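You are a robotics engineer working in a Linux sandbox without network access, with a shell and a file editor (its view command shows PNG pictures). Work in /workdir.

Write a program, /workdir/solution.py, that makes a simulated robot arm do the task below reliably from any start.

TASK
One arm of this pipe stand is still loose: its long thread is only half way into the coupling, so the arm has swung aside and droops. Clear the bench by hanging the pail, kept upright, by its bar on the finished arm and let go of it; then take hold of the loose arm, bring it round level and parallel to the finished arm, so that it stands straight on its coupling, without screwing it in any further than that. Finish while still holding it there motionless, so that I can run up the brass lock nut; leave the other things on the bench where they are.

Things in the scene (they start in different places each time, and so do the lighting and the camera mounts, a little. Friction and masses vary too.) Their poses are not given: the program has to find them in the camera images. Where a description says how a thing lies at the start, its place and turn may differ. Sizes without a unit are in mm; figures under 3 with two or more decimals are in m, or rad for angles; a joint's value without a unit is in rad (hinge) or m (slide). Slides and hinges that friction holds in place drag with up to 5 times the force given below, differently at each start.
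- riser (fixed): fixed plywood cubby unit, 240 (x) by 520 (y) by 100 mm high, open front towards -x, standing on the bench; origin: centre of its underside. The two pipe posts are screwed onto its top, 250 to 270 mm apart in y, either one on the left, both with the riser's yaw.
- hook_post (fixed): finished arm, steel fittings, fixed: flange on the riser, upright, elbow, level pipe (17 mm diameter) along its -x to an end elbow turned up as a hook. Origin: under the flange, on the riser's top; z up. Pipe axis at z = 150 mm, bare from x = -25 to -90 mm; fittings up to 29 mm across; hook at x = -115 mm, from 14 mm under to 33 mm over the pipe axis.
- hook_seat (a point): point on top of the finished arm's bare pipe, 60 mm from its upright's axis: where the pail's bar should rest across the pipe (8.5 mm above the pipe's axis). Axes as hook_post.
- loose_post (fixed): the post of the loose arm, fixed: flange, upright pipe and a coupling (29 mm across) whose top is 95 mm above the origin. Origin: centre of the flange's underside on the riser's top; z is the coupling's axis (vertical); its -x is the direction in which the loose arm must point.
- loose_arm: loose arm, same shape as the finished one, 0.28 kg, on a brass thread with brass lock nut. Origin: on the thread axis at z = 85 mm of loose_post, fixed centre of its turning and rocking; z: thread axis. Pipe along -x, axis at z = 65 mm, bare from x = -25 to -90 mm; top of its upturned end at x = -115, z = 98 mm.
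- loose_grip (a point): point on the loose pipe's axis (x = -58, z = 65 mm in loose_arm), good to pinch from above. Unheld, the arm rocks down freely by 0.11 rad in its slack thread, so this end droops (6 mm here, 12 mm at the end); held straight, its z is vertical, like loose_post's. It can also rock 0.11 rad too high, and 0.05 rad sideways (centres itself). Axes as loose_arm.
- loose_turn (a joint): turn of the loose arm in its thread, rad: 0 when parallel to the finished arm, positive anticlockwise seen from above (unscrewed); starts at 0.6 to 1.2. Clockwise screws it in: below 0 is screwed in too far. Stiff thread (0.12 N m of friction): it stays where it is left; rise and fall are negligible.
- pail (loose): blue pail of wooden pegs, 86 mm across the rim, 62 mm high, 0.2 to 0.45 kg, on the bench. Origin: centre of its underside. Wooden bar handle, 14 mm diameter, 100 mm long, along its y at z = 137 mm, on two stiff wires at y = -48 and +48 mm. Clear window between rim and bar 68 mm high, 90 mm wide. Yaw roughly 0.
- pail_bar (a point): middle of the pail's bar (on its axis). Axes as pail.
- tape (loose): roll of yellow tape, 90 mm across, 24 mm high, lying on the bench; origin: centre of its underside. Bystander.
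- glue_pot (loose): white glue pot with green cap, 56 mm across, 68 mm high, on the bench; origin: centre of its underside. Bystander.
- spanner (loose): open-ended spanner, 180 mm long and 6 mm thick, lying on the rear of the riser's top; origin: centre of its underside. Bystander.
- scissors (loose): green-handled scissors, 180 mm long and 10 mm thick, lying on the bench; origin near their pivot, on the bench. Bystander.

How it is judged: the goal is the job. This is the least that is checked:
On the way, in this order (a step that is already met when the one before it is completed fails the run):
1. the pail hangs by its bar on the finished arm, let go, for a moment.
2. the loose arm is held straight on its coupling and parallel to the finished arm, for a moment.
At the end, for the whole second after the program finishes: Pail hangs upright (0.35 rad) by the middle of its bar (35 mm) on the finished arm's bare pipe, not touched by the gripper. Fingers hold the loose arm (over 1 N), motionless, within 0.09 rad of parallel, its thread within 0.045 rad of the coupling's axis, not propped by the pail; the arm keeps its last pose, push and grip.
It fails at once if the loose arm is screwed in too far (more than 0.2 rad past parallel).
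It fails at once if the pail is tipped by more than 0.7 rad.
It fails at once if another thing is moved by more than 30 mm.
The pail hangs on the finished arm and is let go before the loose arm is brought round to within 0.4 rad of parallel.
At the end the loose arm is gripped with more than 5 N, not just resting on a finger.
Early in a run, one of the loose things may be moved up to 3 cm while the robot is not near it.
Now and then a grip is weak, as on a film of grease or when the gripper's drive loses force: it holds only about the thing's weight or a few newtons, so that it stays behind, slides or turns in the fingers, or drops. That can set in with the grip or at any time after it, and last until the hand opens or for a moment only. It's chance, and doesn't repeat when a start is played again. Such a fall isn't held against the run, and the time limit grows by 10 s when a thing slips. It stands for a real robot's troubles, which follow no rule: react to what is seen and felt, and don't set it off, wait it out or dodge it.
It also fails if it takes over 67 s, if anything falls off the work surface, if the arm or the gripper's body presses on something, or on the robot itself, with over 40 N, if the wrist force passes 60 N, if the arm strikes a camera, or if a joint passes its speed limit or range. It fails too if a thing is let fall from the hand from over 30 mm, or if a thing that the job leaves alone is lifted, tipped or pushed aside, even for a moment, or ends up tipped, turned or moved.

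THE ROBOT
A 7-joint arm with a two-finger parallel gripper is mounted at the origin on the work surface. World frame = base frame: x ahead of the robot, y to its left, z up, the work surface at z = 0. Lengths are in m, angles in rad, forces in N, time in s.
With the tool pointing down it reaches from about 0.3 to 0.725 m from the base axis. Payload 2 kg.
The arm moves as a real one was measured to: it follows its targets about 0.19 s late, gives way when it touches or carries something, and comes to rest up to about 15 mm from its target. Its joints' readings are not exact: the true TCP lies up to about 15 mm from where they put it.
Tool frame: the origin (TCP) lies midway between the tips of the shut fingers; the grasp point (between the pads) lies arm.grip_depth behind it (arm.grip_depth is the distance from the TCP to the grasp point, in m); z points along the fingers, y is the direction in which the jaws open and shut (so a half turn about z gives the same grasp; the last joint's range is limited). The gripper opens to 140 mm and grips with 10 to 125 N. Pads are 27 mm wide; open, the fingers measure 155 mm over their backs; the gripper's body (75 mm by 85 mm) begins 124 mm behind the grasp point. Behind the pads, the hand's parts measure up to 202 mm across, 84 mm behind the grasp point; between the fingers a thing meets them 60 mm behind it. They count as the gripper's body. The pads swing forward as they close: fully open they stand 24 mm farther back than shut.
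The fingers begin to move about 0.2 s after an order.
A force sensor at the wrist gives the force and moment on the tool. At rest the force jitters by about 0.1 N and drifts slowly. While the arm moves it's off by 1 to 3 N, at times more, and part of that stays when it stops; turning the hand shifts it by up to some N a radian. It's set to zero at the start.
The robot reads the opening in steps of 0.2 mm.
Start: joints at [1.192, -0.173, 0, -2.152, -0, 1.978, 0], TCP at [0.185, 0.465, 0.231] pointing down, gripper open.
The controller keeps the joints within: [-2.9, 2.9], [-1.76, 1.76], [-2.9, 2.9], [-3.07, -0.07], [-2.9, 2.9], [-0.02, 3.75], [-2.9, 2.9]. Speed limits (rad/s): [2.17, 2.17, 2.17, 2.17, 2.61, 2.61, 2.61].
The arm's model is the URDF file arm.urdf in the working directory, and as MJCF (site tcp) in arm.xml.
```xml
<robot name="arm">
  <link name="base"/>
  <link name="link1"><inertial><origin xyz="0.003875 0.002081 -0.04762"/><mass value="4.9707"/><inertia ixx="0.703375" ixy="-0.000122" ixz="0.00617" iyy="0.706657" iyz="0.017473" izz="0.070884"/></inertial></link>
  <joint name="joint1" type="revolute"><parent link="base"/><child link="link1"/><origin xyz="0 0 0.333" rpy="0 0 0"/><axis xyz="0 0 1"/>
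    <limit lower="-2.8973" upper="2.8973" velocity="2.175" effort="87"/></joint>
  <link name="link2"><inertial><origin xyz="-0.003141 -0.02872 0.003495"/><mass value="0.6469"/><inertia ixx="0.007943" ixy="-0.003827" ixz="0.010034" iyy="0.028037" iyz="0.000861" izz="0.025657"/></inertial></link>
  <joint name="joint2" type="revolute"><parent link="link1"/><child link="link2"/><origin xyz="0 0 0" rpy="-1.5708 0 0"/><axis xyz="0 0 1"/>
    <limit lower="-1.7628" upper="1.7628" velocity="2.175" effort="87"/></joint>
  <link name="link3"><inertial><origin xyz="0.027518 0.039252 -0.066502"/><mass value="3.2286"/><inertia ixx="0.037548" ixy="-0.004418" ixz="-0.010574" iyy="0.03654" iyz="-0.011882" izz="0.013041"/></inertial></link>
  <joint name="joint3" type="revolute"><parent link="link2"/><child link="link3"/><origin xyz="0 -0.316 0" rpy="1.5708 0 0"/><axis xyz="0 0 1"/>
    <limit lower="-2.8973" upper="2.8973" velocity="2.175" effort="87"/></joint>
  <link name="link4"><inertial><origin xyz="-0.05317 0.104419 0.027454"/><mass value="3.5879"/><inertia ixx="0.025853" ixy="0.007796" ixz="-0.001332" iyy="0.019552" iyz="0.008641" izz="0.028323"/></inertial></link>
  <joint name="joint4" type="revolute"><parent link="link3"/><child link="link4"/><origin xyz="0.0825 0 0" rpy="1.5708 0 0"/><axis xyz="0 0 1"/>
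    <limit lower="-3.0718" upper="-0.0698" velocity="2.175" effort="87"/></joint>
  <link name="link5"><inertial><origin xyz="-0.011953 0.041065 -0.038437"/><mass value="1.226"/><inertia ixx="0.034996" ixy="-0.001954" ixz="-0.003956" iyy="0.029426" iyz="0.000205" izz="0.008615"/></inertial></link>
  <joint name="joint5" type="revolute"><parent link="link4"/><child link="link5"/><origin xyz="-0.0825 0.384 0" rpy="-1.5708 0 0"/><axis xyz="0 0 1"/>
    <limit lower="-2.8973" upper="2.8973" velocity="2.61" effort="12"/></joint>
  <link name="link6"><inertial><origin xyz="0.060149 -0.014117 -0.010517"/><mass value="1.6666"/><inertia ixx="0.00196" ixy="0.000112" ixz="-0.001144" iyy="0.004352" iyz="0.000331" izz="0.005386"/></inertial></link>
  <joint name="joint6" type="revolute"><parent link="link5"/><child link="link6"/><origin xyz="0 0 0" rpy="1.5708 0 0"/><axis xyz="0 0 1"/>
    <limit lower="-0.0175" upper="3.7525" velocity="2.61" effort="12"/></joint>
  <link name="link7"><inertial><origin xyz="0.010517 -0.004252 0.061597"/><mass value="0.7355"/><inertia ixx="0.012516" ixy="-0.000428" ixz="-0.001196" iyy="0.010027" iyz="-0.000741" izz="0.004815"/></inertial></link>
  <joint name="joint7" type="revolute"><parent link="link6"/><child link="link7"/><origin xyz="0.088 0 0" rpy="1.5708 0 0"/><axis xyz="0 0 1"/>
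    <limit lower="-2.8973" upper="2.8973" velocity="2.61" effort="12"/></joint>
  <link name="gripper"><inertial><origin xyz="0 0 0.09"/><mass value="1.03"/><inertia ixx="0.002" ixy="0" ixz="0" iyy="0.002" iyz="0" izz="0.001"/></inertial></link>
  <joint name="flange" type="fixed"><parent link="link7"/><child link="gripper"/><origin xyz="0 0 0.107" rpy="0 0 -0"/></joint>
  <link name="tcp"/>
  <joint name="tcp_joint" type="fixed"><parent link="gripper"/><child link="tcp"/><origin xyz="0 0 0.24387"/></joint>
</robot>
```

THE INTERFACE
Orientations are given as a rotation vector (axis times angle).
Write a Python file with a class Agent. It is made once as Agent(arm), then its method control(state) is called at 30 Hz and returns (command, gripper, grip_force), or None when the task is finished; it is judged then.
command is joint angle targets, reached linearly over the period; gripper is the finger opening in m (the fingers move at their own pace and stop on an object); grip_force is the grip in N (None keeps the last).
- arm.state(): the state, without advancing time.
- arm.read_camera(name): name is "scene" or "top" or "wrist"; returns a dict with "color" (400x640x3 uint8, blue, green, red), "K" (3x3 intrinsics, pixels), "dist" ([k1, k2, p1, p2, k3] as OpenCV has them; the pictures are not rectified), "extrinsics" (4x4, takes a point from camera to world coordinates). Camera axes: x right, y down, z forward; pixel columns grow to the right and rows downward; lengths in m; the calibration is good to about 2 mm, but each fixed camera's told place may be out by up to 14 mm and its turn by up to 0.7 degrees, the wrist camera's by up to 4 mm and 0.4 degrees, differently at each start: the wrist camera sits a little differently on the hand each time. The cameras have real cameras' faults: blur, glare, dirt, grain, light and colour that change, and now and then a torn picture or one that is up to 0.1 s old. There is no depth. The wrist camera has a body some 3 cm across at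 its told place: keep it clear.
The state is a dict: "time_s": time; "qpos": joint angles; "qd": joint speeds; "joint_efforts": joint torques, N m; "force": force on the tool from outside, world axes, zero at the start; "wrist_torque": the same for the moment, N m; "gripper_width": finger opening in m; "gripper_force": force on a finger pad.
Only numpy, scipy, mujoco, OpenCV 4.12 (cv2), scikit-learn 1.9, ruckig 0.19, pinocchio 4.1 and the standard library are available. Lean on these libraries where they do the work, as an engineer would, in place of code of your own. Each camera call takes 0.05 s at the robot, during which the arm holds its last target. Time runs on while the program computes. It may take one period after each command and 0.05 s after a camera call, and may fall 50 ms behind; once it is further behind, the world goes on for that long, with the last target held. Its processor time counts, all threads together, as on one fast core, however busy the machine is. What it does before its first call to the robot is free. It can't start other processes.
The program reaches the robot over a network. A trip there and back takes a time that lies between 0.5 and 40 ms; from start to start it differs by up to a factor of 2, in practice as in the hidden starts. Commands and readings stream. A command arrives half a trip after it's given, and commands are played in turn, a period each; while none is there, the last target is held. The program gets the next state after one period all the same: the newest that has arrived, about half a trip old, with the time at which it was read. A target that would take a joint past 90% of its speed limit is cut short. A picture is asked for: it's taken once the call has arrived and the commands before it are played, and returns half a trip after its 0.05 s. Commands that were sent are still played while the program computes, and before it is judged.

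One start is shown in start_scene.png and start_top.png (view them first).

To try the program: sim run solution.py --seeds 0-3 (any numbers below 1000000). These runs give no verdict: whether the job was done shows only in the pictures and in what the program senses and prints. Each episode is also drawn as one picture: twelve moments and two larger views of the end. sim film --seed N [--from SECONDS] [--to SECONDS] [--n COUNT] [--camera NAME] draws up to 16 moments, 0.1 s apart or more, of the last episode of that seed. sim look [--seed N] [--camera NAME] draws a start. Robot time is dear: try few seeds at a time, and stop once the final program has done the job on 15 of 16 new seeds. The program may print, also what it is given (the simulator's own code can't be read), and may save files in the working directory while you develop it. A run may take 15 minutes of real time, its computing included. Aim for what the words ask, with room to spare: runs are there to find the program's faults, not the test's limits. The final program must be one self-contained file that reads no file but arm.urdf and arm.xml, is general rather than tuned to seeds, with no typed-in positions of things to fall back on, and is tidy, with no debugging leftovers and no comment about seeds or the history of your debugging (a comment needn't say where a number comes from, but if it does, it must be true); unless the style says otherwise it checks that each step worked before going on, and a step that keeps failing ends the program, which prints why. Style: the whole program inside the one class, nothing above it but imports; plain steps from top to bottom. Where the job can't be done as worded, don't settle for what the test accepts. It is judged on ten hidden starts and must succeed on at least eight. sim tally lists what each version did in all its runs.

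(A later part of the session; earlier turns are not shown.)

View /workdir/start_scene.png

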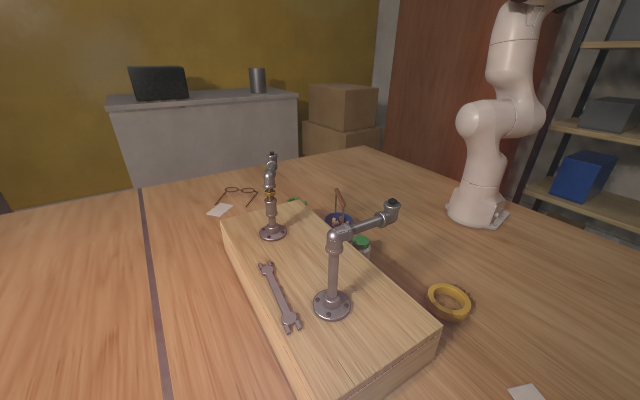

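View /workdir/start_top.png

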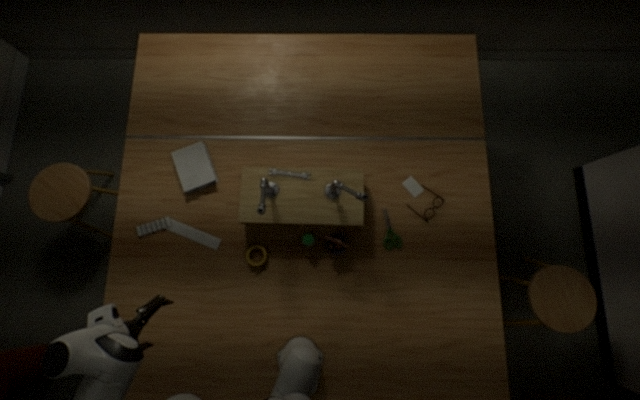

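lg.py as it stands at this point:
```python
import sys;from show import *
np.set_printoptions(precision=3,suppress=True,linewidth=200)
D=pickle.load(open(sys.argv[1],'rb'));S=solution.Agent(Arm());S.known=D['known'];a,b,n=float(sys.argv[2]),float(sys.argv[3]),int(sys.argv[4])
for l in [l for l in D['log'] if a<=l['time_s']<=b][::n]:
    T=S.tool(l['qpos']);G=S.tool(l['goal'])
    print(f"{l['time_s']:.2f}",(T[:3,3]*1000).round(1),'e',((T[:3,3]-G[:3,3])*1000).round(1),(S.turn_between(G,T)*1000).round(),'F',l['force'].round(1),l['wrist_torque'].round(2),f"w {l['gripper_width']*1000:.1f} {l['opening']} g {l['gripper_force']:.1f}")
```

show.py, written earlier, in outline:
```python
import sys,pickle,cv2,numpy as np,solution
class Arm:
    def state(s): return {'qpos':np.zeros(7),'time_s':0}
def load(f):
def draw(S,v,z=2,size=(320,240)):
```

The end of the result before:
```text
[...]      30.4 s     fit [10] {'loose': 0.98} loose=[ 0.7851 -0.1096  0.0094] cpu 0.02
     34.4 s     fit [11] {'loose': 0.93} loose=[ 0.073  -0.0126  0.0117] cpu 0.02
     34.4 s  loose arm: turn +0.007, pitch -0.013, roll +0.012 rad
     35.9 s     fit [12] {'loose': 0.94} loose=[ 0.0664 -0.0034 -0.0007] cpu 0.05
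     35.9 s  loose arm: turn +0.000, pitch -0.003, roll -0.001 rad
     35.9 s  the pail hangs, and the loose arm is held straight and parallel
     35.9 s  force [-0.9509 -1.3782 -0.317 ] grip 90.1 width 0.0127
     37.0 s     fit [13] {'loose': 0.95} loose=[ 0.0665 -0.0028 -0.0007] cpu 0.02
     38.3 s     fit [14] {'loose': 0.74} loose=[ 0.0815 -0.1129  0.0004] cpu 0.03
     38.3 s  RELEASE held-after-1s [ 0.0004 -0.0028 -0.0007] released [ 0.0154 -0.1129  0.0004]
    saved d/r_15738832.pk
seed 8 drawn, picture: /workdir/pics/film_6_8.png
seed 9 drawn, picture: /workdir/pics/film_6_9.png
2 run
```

```bash
cd /workdir; python3 show.py d/r_15737950.pk 3,4,5,6,7,8,9,10,11,12,13,14; python3 lg.py d/r_15737950.pk 29.5 38.5 5;python3 lg.py d/r_15737950.pk 13.5 22 5
```

View /workdir/m.png

View /workdir/pics/film_6_8.png

```text
29.51 [605.9 165.  225.2] e [0.3 0.  0.3] [-1. -0.  0.] F [-0.7  0.3 -0.4] [-0.18  0.22 -0.01] w 70.1 0.027000000000000003 g 0.0
29.68 [605.8 165.  224.9] e [0.2 0.  0.1] [-1. -0. -0.] F [-0.6  0.3 -0.3] [-0.19  0.22  0.  ] w 70.1 0.025222222222222226 g 0.0
29.84 [605.7 165.  224.9] e [0.2 0.  0. ] [-1.  0. -0.] F [-0.5  0.4 -0.4] [-0.19  0.22 -0.01] w 39.4 0.016333333333333335 g 0.0
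30.01 [605.7 164.9 224.8] e [ 0.1 -0.  -0. ] [-1.  0. -0.] F [-0.5  0.4 -0.3] [-0.19  0.21 -0.01] w 21.8 0.0 g 0.0
30.18 [605.7 164.8 225. ] e [ 0.1 -0.1  0.2] [-0. -0. -0.] F [-0.6  1.   0.3] [ 0.04  0.34 -0.01] w 14.5 0.0 g 45.5
30.34 [605.7 164.8 225.3] e [ 0.1 -0.1  0.4] [-0. -1. -0.] F [-0.9  0.6 -0.1] [-0.15  0.34 -0.02] w 12.3 0.0 g 91.2
30.59 [605.7 164.8 225.3] e [-0.  0. -0.] [-0. -1. -0.] F [-0.8  0.6 -0.1] [-0.12  0.35 -0.  ] w 12.3 0.0 g 91.2
30.76 [605.7 164.8 225.3] e [-0.2 -0.2 -0.4] [ 4. -4. -0.] F [-0.6  0.6 -0.2] [-0.09  0.3  -0.02] w 12.3 0.0 g 91.2
30.93 [605.6 164.8 225.3] e [-0.7 -0.9 -1.6] [ 21. -16.   0.] F [-0.   0.9 -1. ] [-0.01  0.07 -0.05] w 12.3 0.0 g 91.1
31.09 [605.7 165.  225.6] e [-1.5 -1.8 -3.1] [ 42. -28.   0.] F [ 0.3  0.9 -1.6] [ 0.05 -0.21 -0.08] w 12.3 0.0 g 91.1
31.26 [606.1 165.9 227. ] e [-1.9 -2.  -3.4] [ 45. -33.   0.] F [ 1.   0.6 -1.9] [-0.04 -0.41 -0.12] w 12.3 0.0 g 91.0
31.43 [606.8 167.2 228.8] e [-1.6 -1.5 -2.6] [ 33. -26.  -0.] F [ 0.8  0.2 -1.8] [-0.05 -0.41 -0.1 ] w 12.3 0.0 g 91.1
31.59 [607.6 168.1 230.3] e [-0.9 -0.6 -1.3] [ 15. -13.  -0.] F [ 0.9  0.4 -0.5] [-0.07 -0.23 -0.07] w 12.3 0.0 g 91.1
31.76 [608.1 168.6 231.1] e [-0.3 -0.2 -0.5] [ 5. -4.  1.] F [-0.1  0.1 -0. ] [-0.09 -0.05 -0.05] w 12.3 0.0 g 91.1
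31.93 [608.2 168.6 231.2] e [ 0.3 -0.7 -0.4] [ 4. -1. 14.] F [-0.2  0.2 -0.4] [ 0.02 -0.07 -0.02] w 12.3 0.0 g 91.2
32.09 [608.  168.8 231.2] e [ 1.6 -1.8 -0.5] [ 4. -1. 45.] F [-0.7 -0.   0.4] [-0.04  0.07  0.09] w 12.3 0.0 g 91.3
32.26 [607.5 169.2 231.1] e [ 3.5 -3.7 -0.5] [ 2. -0. 88.] F [-1.3 -0.7  2.4] [-0.17  0.28  0.4 ] w 12.3 0.0 g 91.6
32.42 [606.1 171.  231.5] e [ 5.2 -5.4 -0.1] [ -0.   0. 132.] F [-2.  -1.   0.7] [-0.28  0.47  0.41] w 12.3 0.0 g 91.5
32.59 [603.2 173.8 231.5] e [ 5.6 -7.2 -0.1] [ -1.   1. 164.] F [-0.8  0.1 -0.3] [-0.28  0.18  0.38] w 12.3 0.0 g 91.4
32.76 [599.9 177.8 231.6] e [ 5.4 -8.6 -0. ] [ -0.   2. 183.] F [-0.3 -1.8  0.8] [-0.38  0.06  0.35] w 12.3 0.0 g 91.4
32.92 [596.5 182.6 231.6] e [ 4.5 -9.3 -0. ] [ -0.   2. 189.] F [-0.7 -0.2  0.3] [-0.43  0.01  0.34] w 12.3 0.0 g 91.4
33.09 [593.7 188.1 231.7] e [ 3.3 -9.2  0.1] [  0.   2. 180.] F [-1.5 -0.1  0.9] [-0.58  0.36  0.33] w 12.3 0.0 g 91.4
33.26 [591.6 193.7 231.7] e [ 2.3 -8.2  0.1] [  0.   1. 157.] F [-3.  -0.7  1. ] [-0.74  0.81  0.31] w 12.3 0.0 g 91.5
33.42 [590.  198.7 231.7] e [ 1.  -6.5  0.1] [  1.   1. 124.] F [-1.1  0.6 -0.6] [-0.49  0.11  0.3 ] w 12.3 0.0 g 91.3
33.59 [588.9 202.6 231.5] e [ 0.2 -4.5 -0.1] [ 1. -0. 86.] F [-0.5  1.   0. ] [-0.44 -0.06  0.3 ] w 12.3 0.0 g 91.3
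33.76 [588.5 205.4 231.5] e [-0.2 -2.5 -0.1] [ 1.  0. 49.] F [-0.6  1.  -0. ] [-0.27 -0.18  0.32] w 12.3 0.0 g 91.3
33.92 [588.4 206.9 231.6] e [-0.2 -1.1  0. ] [ 0.  1. 24.] F [-0.8  0.9 -0.4] [-0.31 -0.02  0.33] w 12.3 0.0 g 91.3
34.09 [588.3 207.3 231.6] e [-0.4 -0.7 -0. ] [ 0.  1. 14.] F [ 0.3  1.4 -1.4] [-0.05 -0.45  0.36] w 12.3 0.0 g 91.2
34.26 [588.3 207.4 231.6] e [-0.4 -0.6 -0. ] [ 0.  1. 12.] F [ 0.8  1.8 -1.5] [-0.02 -0.54  0.36] w 12.3 0.0 g 91.2
34.42 [588.2 207.4 231.6] e [-0.4 -0.5 -0. ] [ 0.  1. 12.] F [ 0.7  1.6 -1.6] [-0.03 -0.54  0.36] w 12.3 0.0 g 91.2
34.59 [588.2 207.4 231.6] e [ 0.1 -0.7  0. ] [ 0.  1. 12.] F [ 0.7  1.7 -1.5] [-0.03 -0.54  0.35] w 12.3 0.0 g 91.2
34.85 [588.3 207.6 231.6] e [ 0.  -0.7 -0.1] [ 4. -1. 10.] F [ 0.2  1.5 -1.4] [-0.16 -0.38  0.33] w 12.3 0.0 g 91.2
35.02 [588.3 207.6 231.6] e [-0.2 -1.2 -0.5] [11. -8.  9.] F [-0.4  1.8 -0.7] [ 0.08 -0.16  0.37] w 12.3 0.0 g 91.3
35.18 [588.2 208.6 231.6] e [-0.6 -0.7 -0.7] [14. -9.  5.] F [ 0.1  0.5 -0.4] [-0.56 -0.53  0.29] w 12.3 0.0 g 91.2
35.35 [588.7 208.6 232.2] e [-0.  -0.7 -0.2] [ 8. -3.  3.] F [-0.6  2.2 -0.1] [ 0.23 -0.17  0.35] w 12.3 0.0 g 91.3
35.52 [588.8 209.2 232.2] e [ 0.  -0.1 -0.1] [-3. -2.  3.] F [-0.5  1.6 -0. ] [-0.08 -0.14  0.31] w 12.3 0.0 g 91.3
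35.68 [588.8 209.3 232.3] e [ 0.   0.1 -0. ] [-3. -1.  3.] F [-0.5  1.6 -0.8] [-0.04 -0.18  0.33] w 12.3 0.0 g 91.3
35.85 [588.8 209.3 232.3] e [ 0.   0.1 -0. ] [-3. -1.  3.] F [-0.3  1.6 -0.7] [-0.05 -0.2   0.32] w 12.3 0.0 g 91.3
36.02 [588.8 209.3 232.3] e [ 0.   0.1 -0. ] [-3. -1.  3.] F [-0.4  1.6 -0.7] [-0.06 -0.19  0.32] w 12.3 0.0 g 91.3
36.27 [588.8 209.3 232.3] e [ 0.   0.1 -0. ] [-3. -1.  3.] F [-0.4  1.5 -0.6] [-0.04 -0.2   0.34] w 12.3 0.0 g 91.3
36.43 [588.8 209.3 232.3] e [ 0.   0.1 -0. ] [-3. -1.  3.] F [-0.3  1.5 -0.6] [-0.05 -0.2   0.33] w 12.3 0.0 g 91.3
36.60 [588.8 209.3 232.3] e [ 0.   0.1 -0. ] [-3. -1.  3.] F [-0.4  1.6 -0.6] [-0.06 -0.2   0.33] w 12.3 0.0 g 91.3
36.77 [588.8 209.3 232.3] e [ 0.   0.1 -0. ] [-3. -1.  3.] F [-0.5  1.5 -0.6] [-0.06 -0.2   0.33] w 12.3 0.0 g 91.3
36.93 [588.8 209.3 232.3] e [ 0.   0.1 -0. ] [-3. -1.  3.] F [-0.4  1.4 -0.6] [-0.06 -0.19  0.33] w 12.3 0.0 g 91.3
37.10 [588.8 209.3 232.3] e [ 0.   0.1 -0. ] [-3. -1.  3.] F [-0.5  1.4 -0.5] [-0.06 -0.2   0.33] w 12.3 0.0 g 91.3
37.35 [588.8 209.3 232.3] e [ 0.   0.1 -0. ] [-3. -1.  3.] F [-0.5  1.5 -0.6] [-0.06 -0.2   0.32] w 12.3 0.08 g 91.3
37.52 [588.8 209.2 231.9] e [ 0.  -0.  -0.4] [-3. -1.  3.] F [-0.5  2.1 -0.2] [ 0.14  0.06 -0.02] w 26.3 0.08 g 0.0
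37.68 [588.8 209.2 231.9] e [ 0.  -0.  -0.4] [-3. -1.  3.] F [-1.1  2.1 -0.2] [ 0.1   0.14 -0.02] w 67.9 0.08 g 0.0
37.85 [588.8 209.2 231.9] e [ 0.  -0.  -0.4] [-3. -1.  3.] F [-0.9  2.  -0. ] [ 0.12  0.09 -0.02] w 80.0 0.08 g 0.0
38.02 [588.8 209.2 231.9] e [ 0.  -0.  -0.4] [-3. -1.  3.] F [-1.1  2.   0.2] [ 0.12  0.1  -0.02] w 80.0 0.08 g 0.0
38.18 [588.8 209.2 231.9] e [ 0.  -0.  -0.4] [-3. -1.  3.] F [-0.8  2.   0.2] [ 0.11  0.1  -0.02] w 80.0 0.08 g 0.0
38.35 [588.8 209.2 231.9] e [ 0.  -0.  -0.4] [-3. -1.  3.] F [-0.8  1.9  0.2] [ 0.1   0.1  -0.03] w 80.0 0.08 g 0.0
13.52 [487.4 243.3 105.1] e [ 0.7 -0.1  1.3] [ 1. -2. -0.] F [-0.1  1.6 -0.6] [-0.11  0.58 -0.04] w 97.8 0.0 g 65.0
13.77 [487.4 243.3 105.1] e [ 0.6 -0.1 -1.1] [ 1. -6. -0.] F [-0.2  1.7 -0.5] [-0.11  0.6  -0.05] w 97.8 0.0 g 65.0
13.93 [487.5 243.4 105.2] e [ 2.8  0.2 -7.4] [  0. -17.  -0.] F [-0.9  2.2 -3.3] [-0.01  1.1   0.03] w 97.8 0.0 g 65.3
14.10 [486.  242.1 105.8] e [13.2 -0.4 -9. ] [-4. -6. -2.] F [-0.7  2.3 -4.9] [-0.25  1.09 -0.02] w 97.8 0.0 g 65.6
14.27 [481.2 241.  109.6] e [24.1 -0.6 -5.2] [-9.  3. -1.] F [ 0.1  2.  -4. ] [-0.28  1.02 -0.04] w 97.8 0.0 g 65.6
14.43 [469.4 242.3 111.8] e [20.4  1.2 -3. ] [-8.  2.  9.] F [-0.2  1.6 -4.5] [-0.24  1.04 -0.  ] w 97.8 0.0 g 65.6
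14.60 [453.5 242.8 111.1] e [ 4.9  1.7 -4.1] [-3.  7.  3.] F [-1.5  2.1 -4.5] [-0.24  1.25 -0.01] w 97.8 0.0 g 65.6
14.77 [446.2 241.5 111.8] e [ -2.3   0.4 -14.5] [-1.  7.  2.] F [-1.1  1.5 -5.2] [-0.33  1.16 -0.04] w 97.8 0.0 g 65.6
14.93 [445.4 239.6 115.7] e [ -3.3  -1.6 -38.8] [-5.  8. -0.] F [-1.4  1.7 -5.7] [-0.28  1.24 -0.02] w 97.8 0.0 g 65.7
15.10 [447.4 237.4 131.8] e [ -1.3  -3.8 -55.2] [-11.  10.  -4.] F [-0.3  1.7 -6.3] [-0.32  1.19 -0.04] w 97.8 0.0 g 65.7
15.27 [449.4 238.6 163.9] e [  0.6  -1.2 -43.2] [-9. 10. -4.] F [ 0.   2.7 -5.3] [-0.23  1.09 -0.03] w 97.8 0.0 g 65.7
15.43 [449.9 239.7 197.2] e [  0.5   9.2 -13.3] [-4.  3.  4.] F [-1.7  2.5 -3.1] [-0.14  1.06  0.01] w 97.8 0.0 g 65.6
15.60 [448.  237.4 212.5] e [-2.7 28.7  2. ] [ 2. -4. 20.] F [-1.7  3.  -3.1] [-0.05  1.24  0.06] w 97.8 0.0 g 65.6
15.77 [449.5 223.8 211.1] e [-3.4 49.4  0.6] [ 2. -1. 34.] F [-0.3  1.9 -5.3] [-0.06  1.21  0.05] w 97.8 0.0 g 65.7
15.93 [453.6 194.7 205.8] e [-2.  64.2 -4.7] [-3.  9. 44.] F [-0.4  2.6 -5.1] [-0.06  1.16  0.03] w 97.8 0.0 g 65.6
16.10 [456.4 153.2 205.8] e [-2.2 71.3 -4.6] [-5. 13. 49.] F [-2.1  3.2 -5.3] [-0.1   1.12  0.  ] w 97.8 0.0 g 65.6
16.27 [459.1 105.1 207.8] e [-2.5 71.  -2.6] [-3.  9. 49.] F [-0.6  2.9 -3.9] [-0.11  1.08 -0.01] w 97.8 0.0 g 65.6
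16.43 [461.1  55.4 208.7] e [-3.1 62.3 -1.7] [-2.  3. 43.] F [-1.4  2.  -5.8] [-0.16  1.21 -0.03] w 97.8 0.0 g 65.6
16.60 [462.    9.7 208.4] e [-4.1 46.9 -2.1] [-2.  5. 33.] F [-1.1  0.6 -4.3] [-0.19  1.18 -0.07] w 97.8 0.0 g 65.6
16.77 [461.8 -26.5 208.6] e [-5.5 28.  -2. ] [-3.  3. 19.] F [-1.4  2.3 -4. ] [-0.21  1.18 -0.07] w 97.8 0.0 g 65.6
16.93 [462.8 -49.9 208.5] e [ -4.8  10.5 -11. ] [-3.  3.  7.] F [-0.8  1.9 -3.7] [-0.26  1.2  -0.11] w 97.8 0.0 g 65.7
17.10 [465.  -58.9 211.1] e [ -2.7   1.9 -32.4] [-4.  0. -1.] F [-1.   2.  -4.2] [-0.16  1.08 -0.09] w 97.8 0.0 g 65.7
17.27 [465.6 -58.  223.5] e [ -2.2   2.8 -40.8] [ 1. 12.  2.] F [-0.5  2.5 -4.9] [0.03 1.21 0.  ] w 97.8 0.0 g 65.7
17.43 [466.8 -58.5 249.1] e [ -1.    2.3 -19.8] [4. 9. 3.] F [-0.1  2.3 -3.4] [-0.05  1.11 -0.03] w 97.8 0.0 g 65.7
17.60 [466.8 -59.5 268.7] e [-1.   1.3 -0.2] [ 2. -1.  3.] F [-1.6  1.8 -3. ] [-0.04  1.12 -0.03] w 97.8 0.0 g 65.7
17.85 [466.4 -59.5 269.4] e [-1.7  1.2  0.5] [2. 0. 3.] F [-1.   2.5 -4.6] [-0.04  1.23 -0.01] w 97.8 0.0 g 65.7
18.02 [466.2 -59.7 267.2] e [-5.8  0.8 -1.7] [2. 4. 2.] F [-1.1  2.2 -4.5] [-0.03  1.2  -0.02] w 97.8 0.0 g 65.7
18.18 [467.8 -60.7 266.8] e [-15.2  -0.8  -2.1] [1. 4. 0.] F [-1.3  2.1 -4.4] [-0.02  1.25 -0.02] w 97.8 0.0 g 65.7
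18.35 [473.8 -61.2 268.1] e [-27.7  -2.4  -0.7] [ 0. -0. -2.] F [-2.   2.1 -4.1] [-0.05  1.3  -0.03] w 97.8 0.0 g 65.7
18.52 [486.7 -59.9 269.9] e [-38.7  -2.4   1.1] [-0. -6. -1.] F [-2.   1.9 -4.1] [-0.03  1.3  -0.02] w 97.8 0.0 g 65.7
18.68 [506.4 -58.2 271.1] e [-45.2  -2.3   2.4] [-2. -9. -1.] F [-1.   2.5 -4.5] [-0.03  1.29 -0.02] w 97.8 0.0 g 65.7
18.85 [530.  -55.8 271.4] e [-46.1  -1.2   2.7] [ 1. -8. -1.] F [-0.8  2.3 -4. ] [-0.02  1.28 -0.02] w 97.8 0.0 g 65.7
19.02 [554.3 -54.  271. ] e [-41.3  -0.6   2.4] [ 1. -2. -0.] F [-1.8  1.8 -3.6] [-0.01  1.33 -0.02] w 97.8 0.0 g 65.7
19.18 [579.  -53.3 270.3] e [-29.   -0.6   1.8] [-0. -3. -0.] F [-1.1  2.2 -4.5] [-0.01  1.16 -0.02] w 97.8 0.0 g 65.7
19.35 [597.6 -52.3 269. ] e [-15.3   0.1   0.4] [ 1. -2. -0.] F [-0.   1.9 -4.1] [-0.04  1.11 -0.03] w 97.8 0.0 g 65.7
19.52 [609.3 -52.5 268. ] e [-4.2 -0.1 -0.5] [ 0. -1.  1.] F [ 0.   2.6 -4.4] [-0.02  1.11 -0.02] w 97.8 0.0 g 65.7
19.68 [613.6 -53.1 267. ] e [ 0.2 -0.7 -0. ] [0. 0. 0.] F [-0.6  2.6 -3.2] [-0.04  1.   -0.04] w 97.8 0.0 g 65.7
19.85 [612.7 -52.6 263.7] e [-0.7 -0.2  2.5] [1. 6. 1.] F [-0.7  2.4 -4.1] [-0.03  1.16 -0.02] w 97.8 0.0 g 65.7
20.02 [610.4 -51.9 260.1] e [-3.   0.5  8.1] [ 2. 12.  2.] F [-1.2  2.4 -4.6] [-0.   1.3 -0. ] w 97.8 0.0 g 65.7
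20.18 [611.4 -52.4 256. ] e [-1.9 -0.  13.5] [0. 6. 0.] F [-0.5  2.  -3.6] [-0.03  1.08 -0.02] w 97.8 0.0 g 65.7
20.35 [611.2 -52.9 244.7] e [-2.1 -0.5  8.8] [-1.  5. -1.] F [-0.8  1.7 -4.4] [-0.04  1.2  -0.02] w 97.8 0.0 g 65.7
20.52 [612.7 -52.8 233.7] e [-0.6 -0.4  0. ] [-1.  9. -1.] F [-1.3  2.3 -5.2] [-0.01  1.22 -0.01] w 97.8 0.0 g 65.7
20.68 [614.7 -53.1 233.2] e [ 1.4 -0.7 -0.4] [-2.  3. -2.] F [-2.   2.9 -0.6] [0.16 1.04 0.03] w 97.8 0.0 g 65.9
20.85 [614.6 -53.1 233.3] e [ 1.3 -0.7 -0.3] [-2.  2. -2.] F [-1.3  2.6 -2.3] [0.08 1.09 0.01] w 97.8 0.0 g 65.8
21.02 [614.6 -53.1 233.3] e [ 1.3 -0.8 -0.2] [-2. -0. -2.] F [-0.9  2.5 -2.8] [0.09 0.98 0.01] w 97.8 0.14 g 65.8
21.18 [614.5 -53.1 233.3] e [ 1.2 -0.7 -0.2] [-2. -0. -2.] F [-0.8  2.2 -2.8] [-0.02  0.93 -0.02] w 97.8 0.14 g 65.8
21.35 [614.4 -53.  233.8] e [ 1.1 -0.6  0.2] [-2. -1. -2.] F [-1.3  2.5 -1. ] [ 0.01  0.85 -0.03] w 120.2 0.14 g 0.0
21.52 [615.  -52.9 237.5] e [ 1.7 -0.5  3.9] [-2. -7. -1.] F [-1.4  2.  -0.6] [ 0.01  0.82 -0.02] w 140.0 0.14 g 0.0
21.68 [615.  -52.8 238. ] e [ 1.6 -0.4 -0.2] [-2. -7. -1.] F [-1.   2.4 -0.8] [-0.01  0.84 -0.03] w 140.0 0.14 g 0.0
21.85 [615.  -52.8 238. ] e [  0.9  -0.2 -28.4] [-1. -5. -1.] F [-1.   2.1 -1.1] [-0.    0.83 -0.02] w 140.0 0.14 g 0.0
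```

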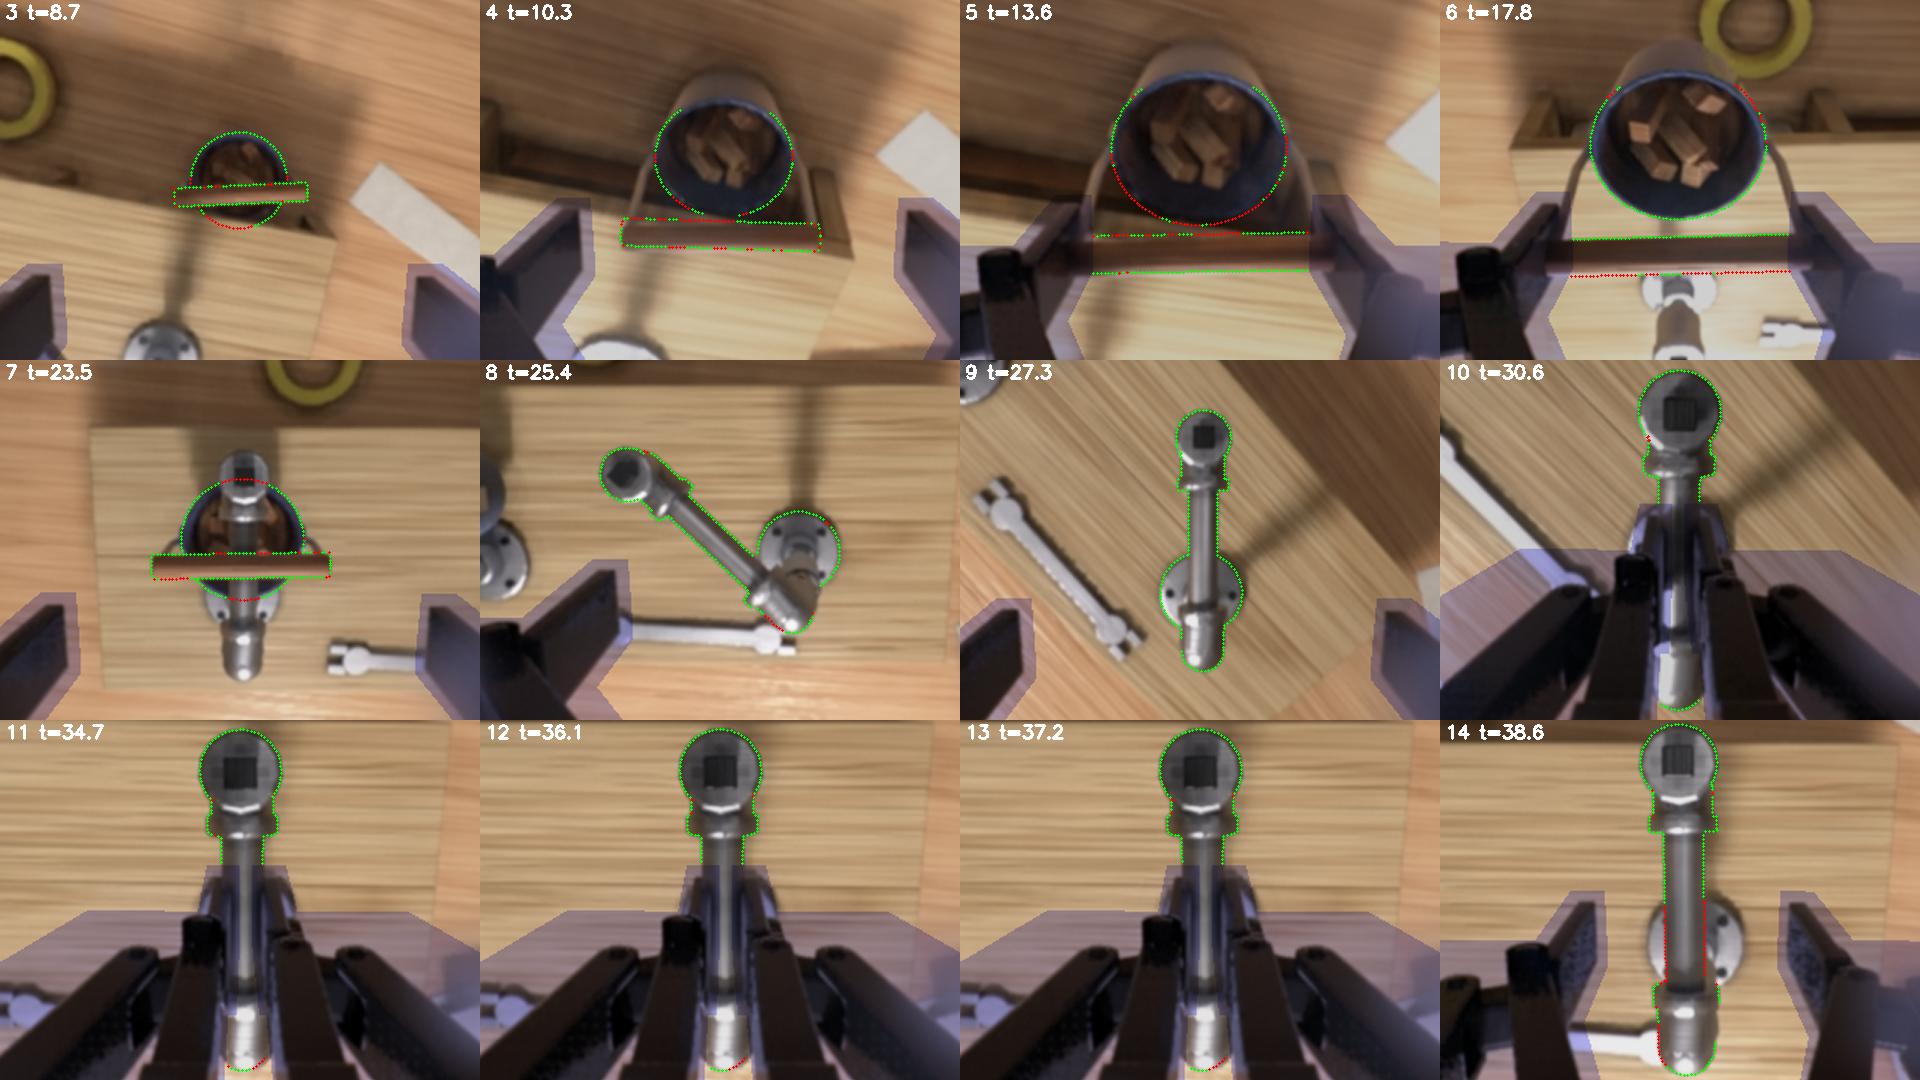

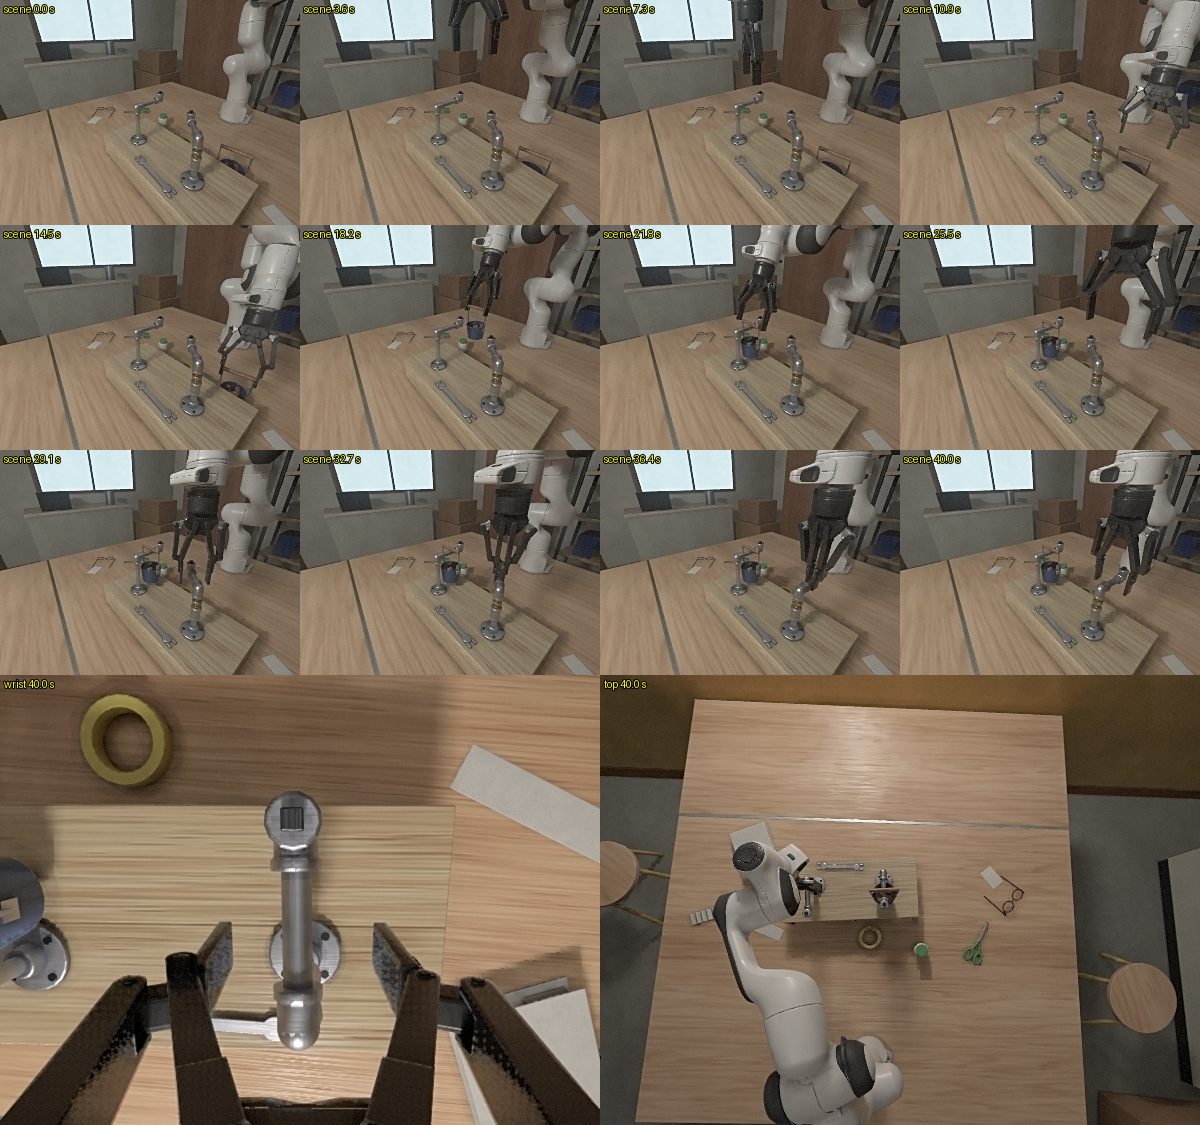

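```bash
cd /workdir; cat > t5.py <<'E'
from show import *
np.set_printoptions(precision=4,suppress=True,linewidth=200)
for f in sys.argv[1:]:
  D,S,vs=load(f)
  for ids,sp,_,k0,k1 in D['fits']:
    if list(sp)!=['loose']:continue
    v=vs[ids[0]];st=D['shots'][ids[0]][1];o=[]
    for s in(.002,.01,.05):
        S.known=dict(k0);r=S.fit([v],{'loose':[s,.05,.03]},(12,8,4,2.5));o+=[S.loose_angles(),round(r['loose'],2)]
    print(ids,'hand',np.r_[S.yaw_of(v['tool'])-k0['hook'][2],S.tilt_of(v['tool'])],'Mz %.2f'%st['wrist_torque'][2],*o, S.place(np.linalg.inv(v['tool'])@S.pose_of('loose'),S.GRIP_POINT))
E
python3 t5.py d/r_15737950.pk d/r_15738832.pk
python3 -c "
from show import *
D,S,vs=load('d/r_15737950.pk');E,_,_=load('d/r_15738832.pk')
cv2.imwrite('m.png',np.hstack([cv2.resize(s['shots'][i][0]['color'][90:370,260:380],None,fx=4,fy=4,interpolation=2) for s in (D,E) for i in(10,12)]))"
```

View /workdir/m.png

```text
[10] hand [ 0.8222 -0.1109 -0.0023] Mz -0.00 [ 0.8224 -0.1106  0.0069] 0.95 [ 0.8235 -0.1108  0.0053] 0.96 [ 0.8239 -0.1108  0.0048] 0.96 [-0.      0.0004 -0.0184]
[11] hand [ 0.0117  0.0002 -0.0089] Mz 0.35 [ 0.013  -0.0139  0.0227] 0.9 [ 0.0335 -0.0135 -0.0043] 0.98 [ 0.0369 -0.0134 -0.0086] 0.98 [-0.0004  0.0014 -0.0176]
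[12] hand [ 0.0013  0.013  -0.0351] Mz 0.32 [ 0.0025 -0.0012 -0.0037] 0.9 [ 0.0202 -0.0007 -0.0268] 0.97 [ 0.026  -0.0003 -0.0343] 0.95 [-0.0005  0.0014 -0.0176]
[13] hand [ 0.0013  0.013  -0.0351] Mz 0.33 [ 0.0024 -0.0013 -0.0037] 0.9 [ 0.0198 -0.0009 -0.0263] 0.97 [ 0.0251 -0.0005 -0.0333] 0.97 [-0.0005  0.0014 -0.0176]
[14] hand [ 0.0009  0.0136 -0.035 ] Mz -0.02 [ 0.0067 -0.1161  0.0274] 0.6 [ 0.0247 -0.1148  0.003 ] 0.71 [ 0.0256 -0.1151  0.0022] 0.71 [-0.0075  0.0036 -0.0111]
[10] hand [ 0.7185 -0.115   0.0009] Mz 0.03 [ 0.719  -0.1096  0.0094] 0.98 [ 0.7198 -0.1097  0.0083] 0.98 [ 0.7199 -0.1096  0.0081] 0.98 [ 0.0004  0.0002 -0.0186]
[11] hand [ 0.0055 -0.0037 -0.0089] Mz 0.27 [ 0.0069 -0.0126  0.0117] 0.93 [ 0.019  -0.0123 -0.0042] 0.99 [ 0.0211 -0.0123 -0.0069] 0.99 [ 0.0001  0.0009 -0.0179]
[12] hand [-0.001   0.0075 -0.0213] Mz 0.25 [ 0.0003 -0.0034 -0.0007] 0.94 [ 0.0131 -0.0029 -0.0175] 0.99 [ 0.0156 -0.0029 -0.0207] 0.99 [ 0.0001  0.0009 -0.0178]
[13] hand [-0.001   0.0081 -0.0214] Mz 0.24 [ 0.0004 -0.0028 -0.0007] 0.95 [ 0.0128 -0.0025 -0.0169] 0.99 [ 0.0144 -0.0023 -0.0191] 0.99 [ 0.0001  0.0009 -0.0178]
[14] hand [-0.0011  0.0119 -0.0219] Mz 0.02 [ 0.0076 -0.1139  0.0102] 0.74 [ 0.0151 -0.1129  0.0008] 0.74 [ 0.0154 -0.1129  0.0004] 0.74 [-0.0057  0.002  -0.0116]
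```

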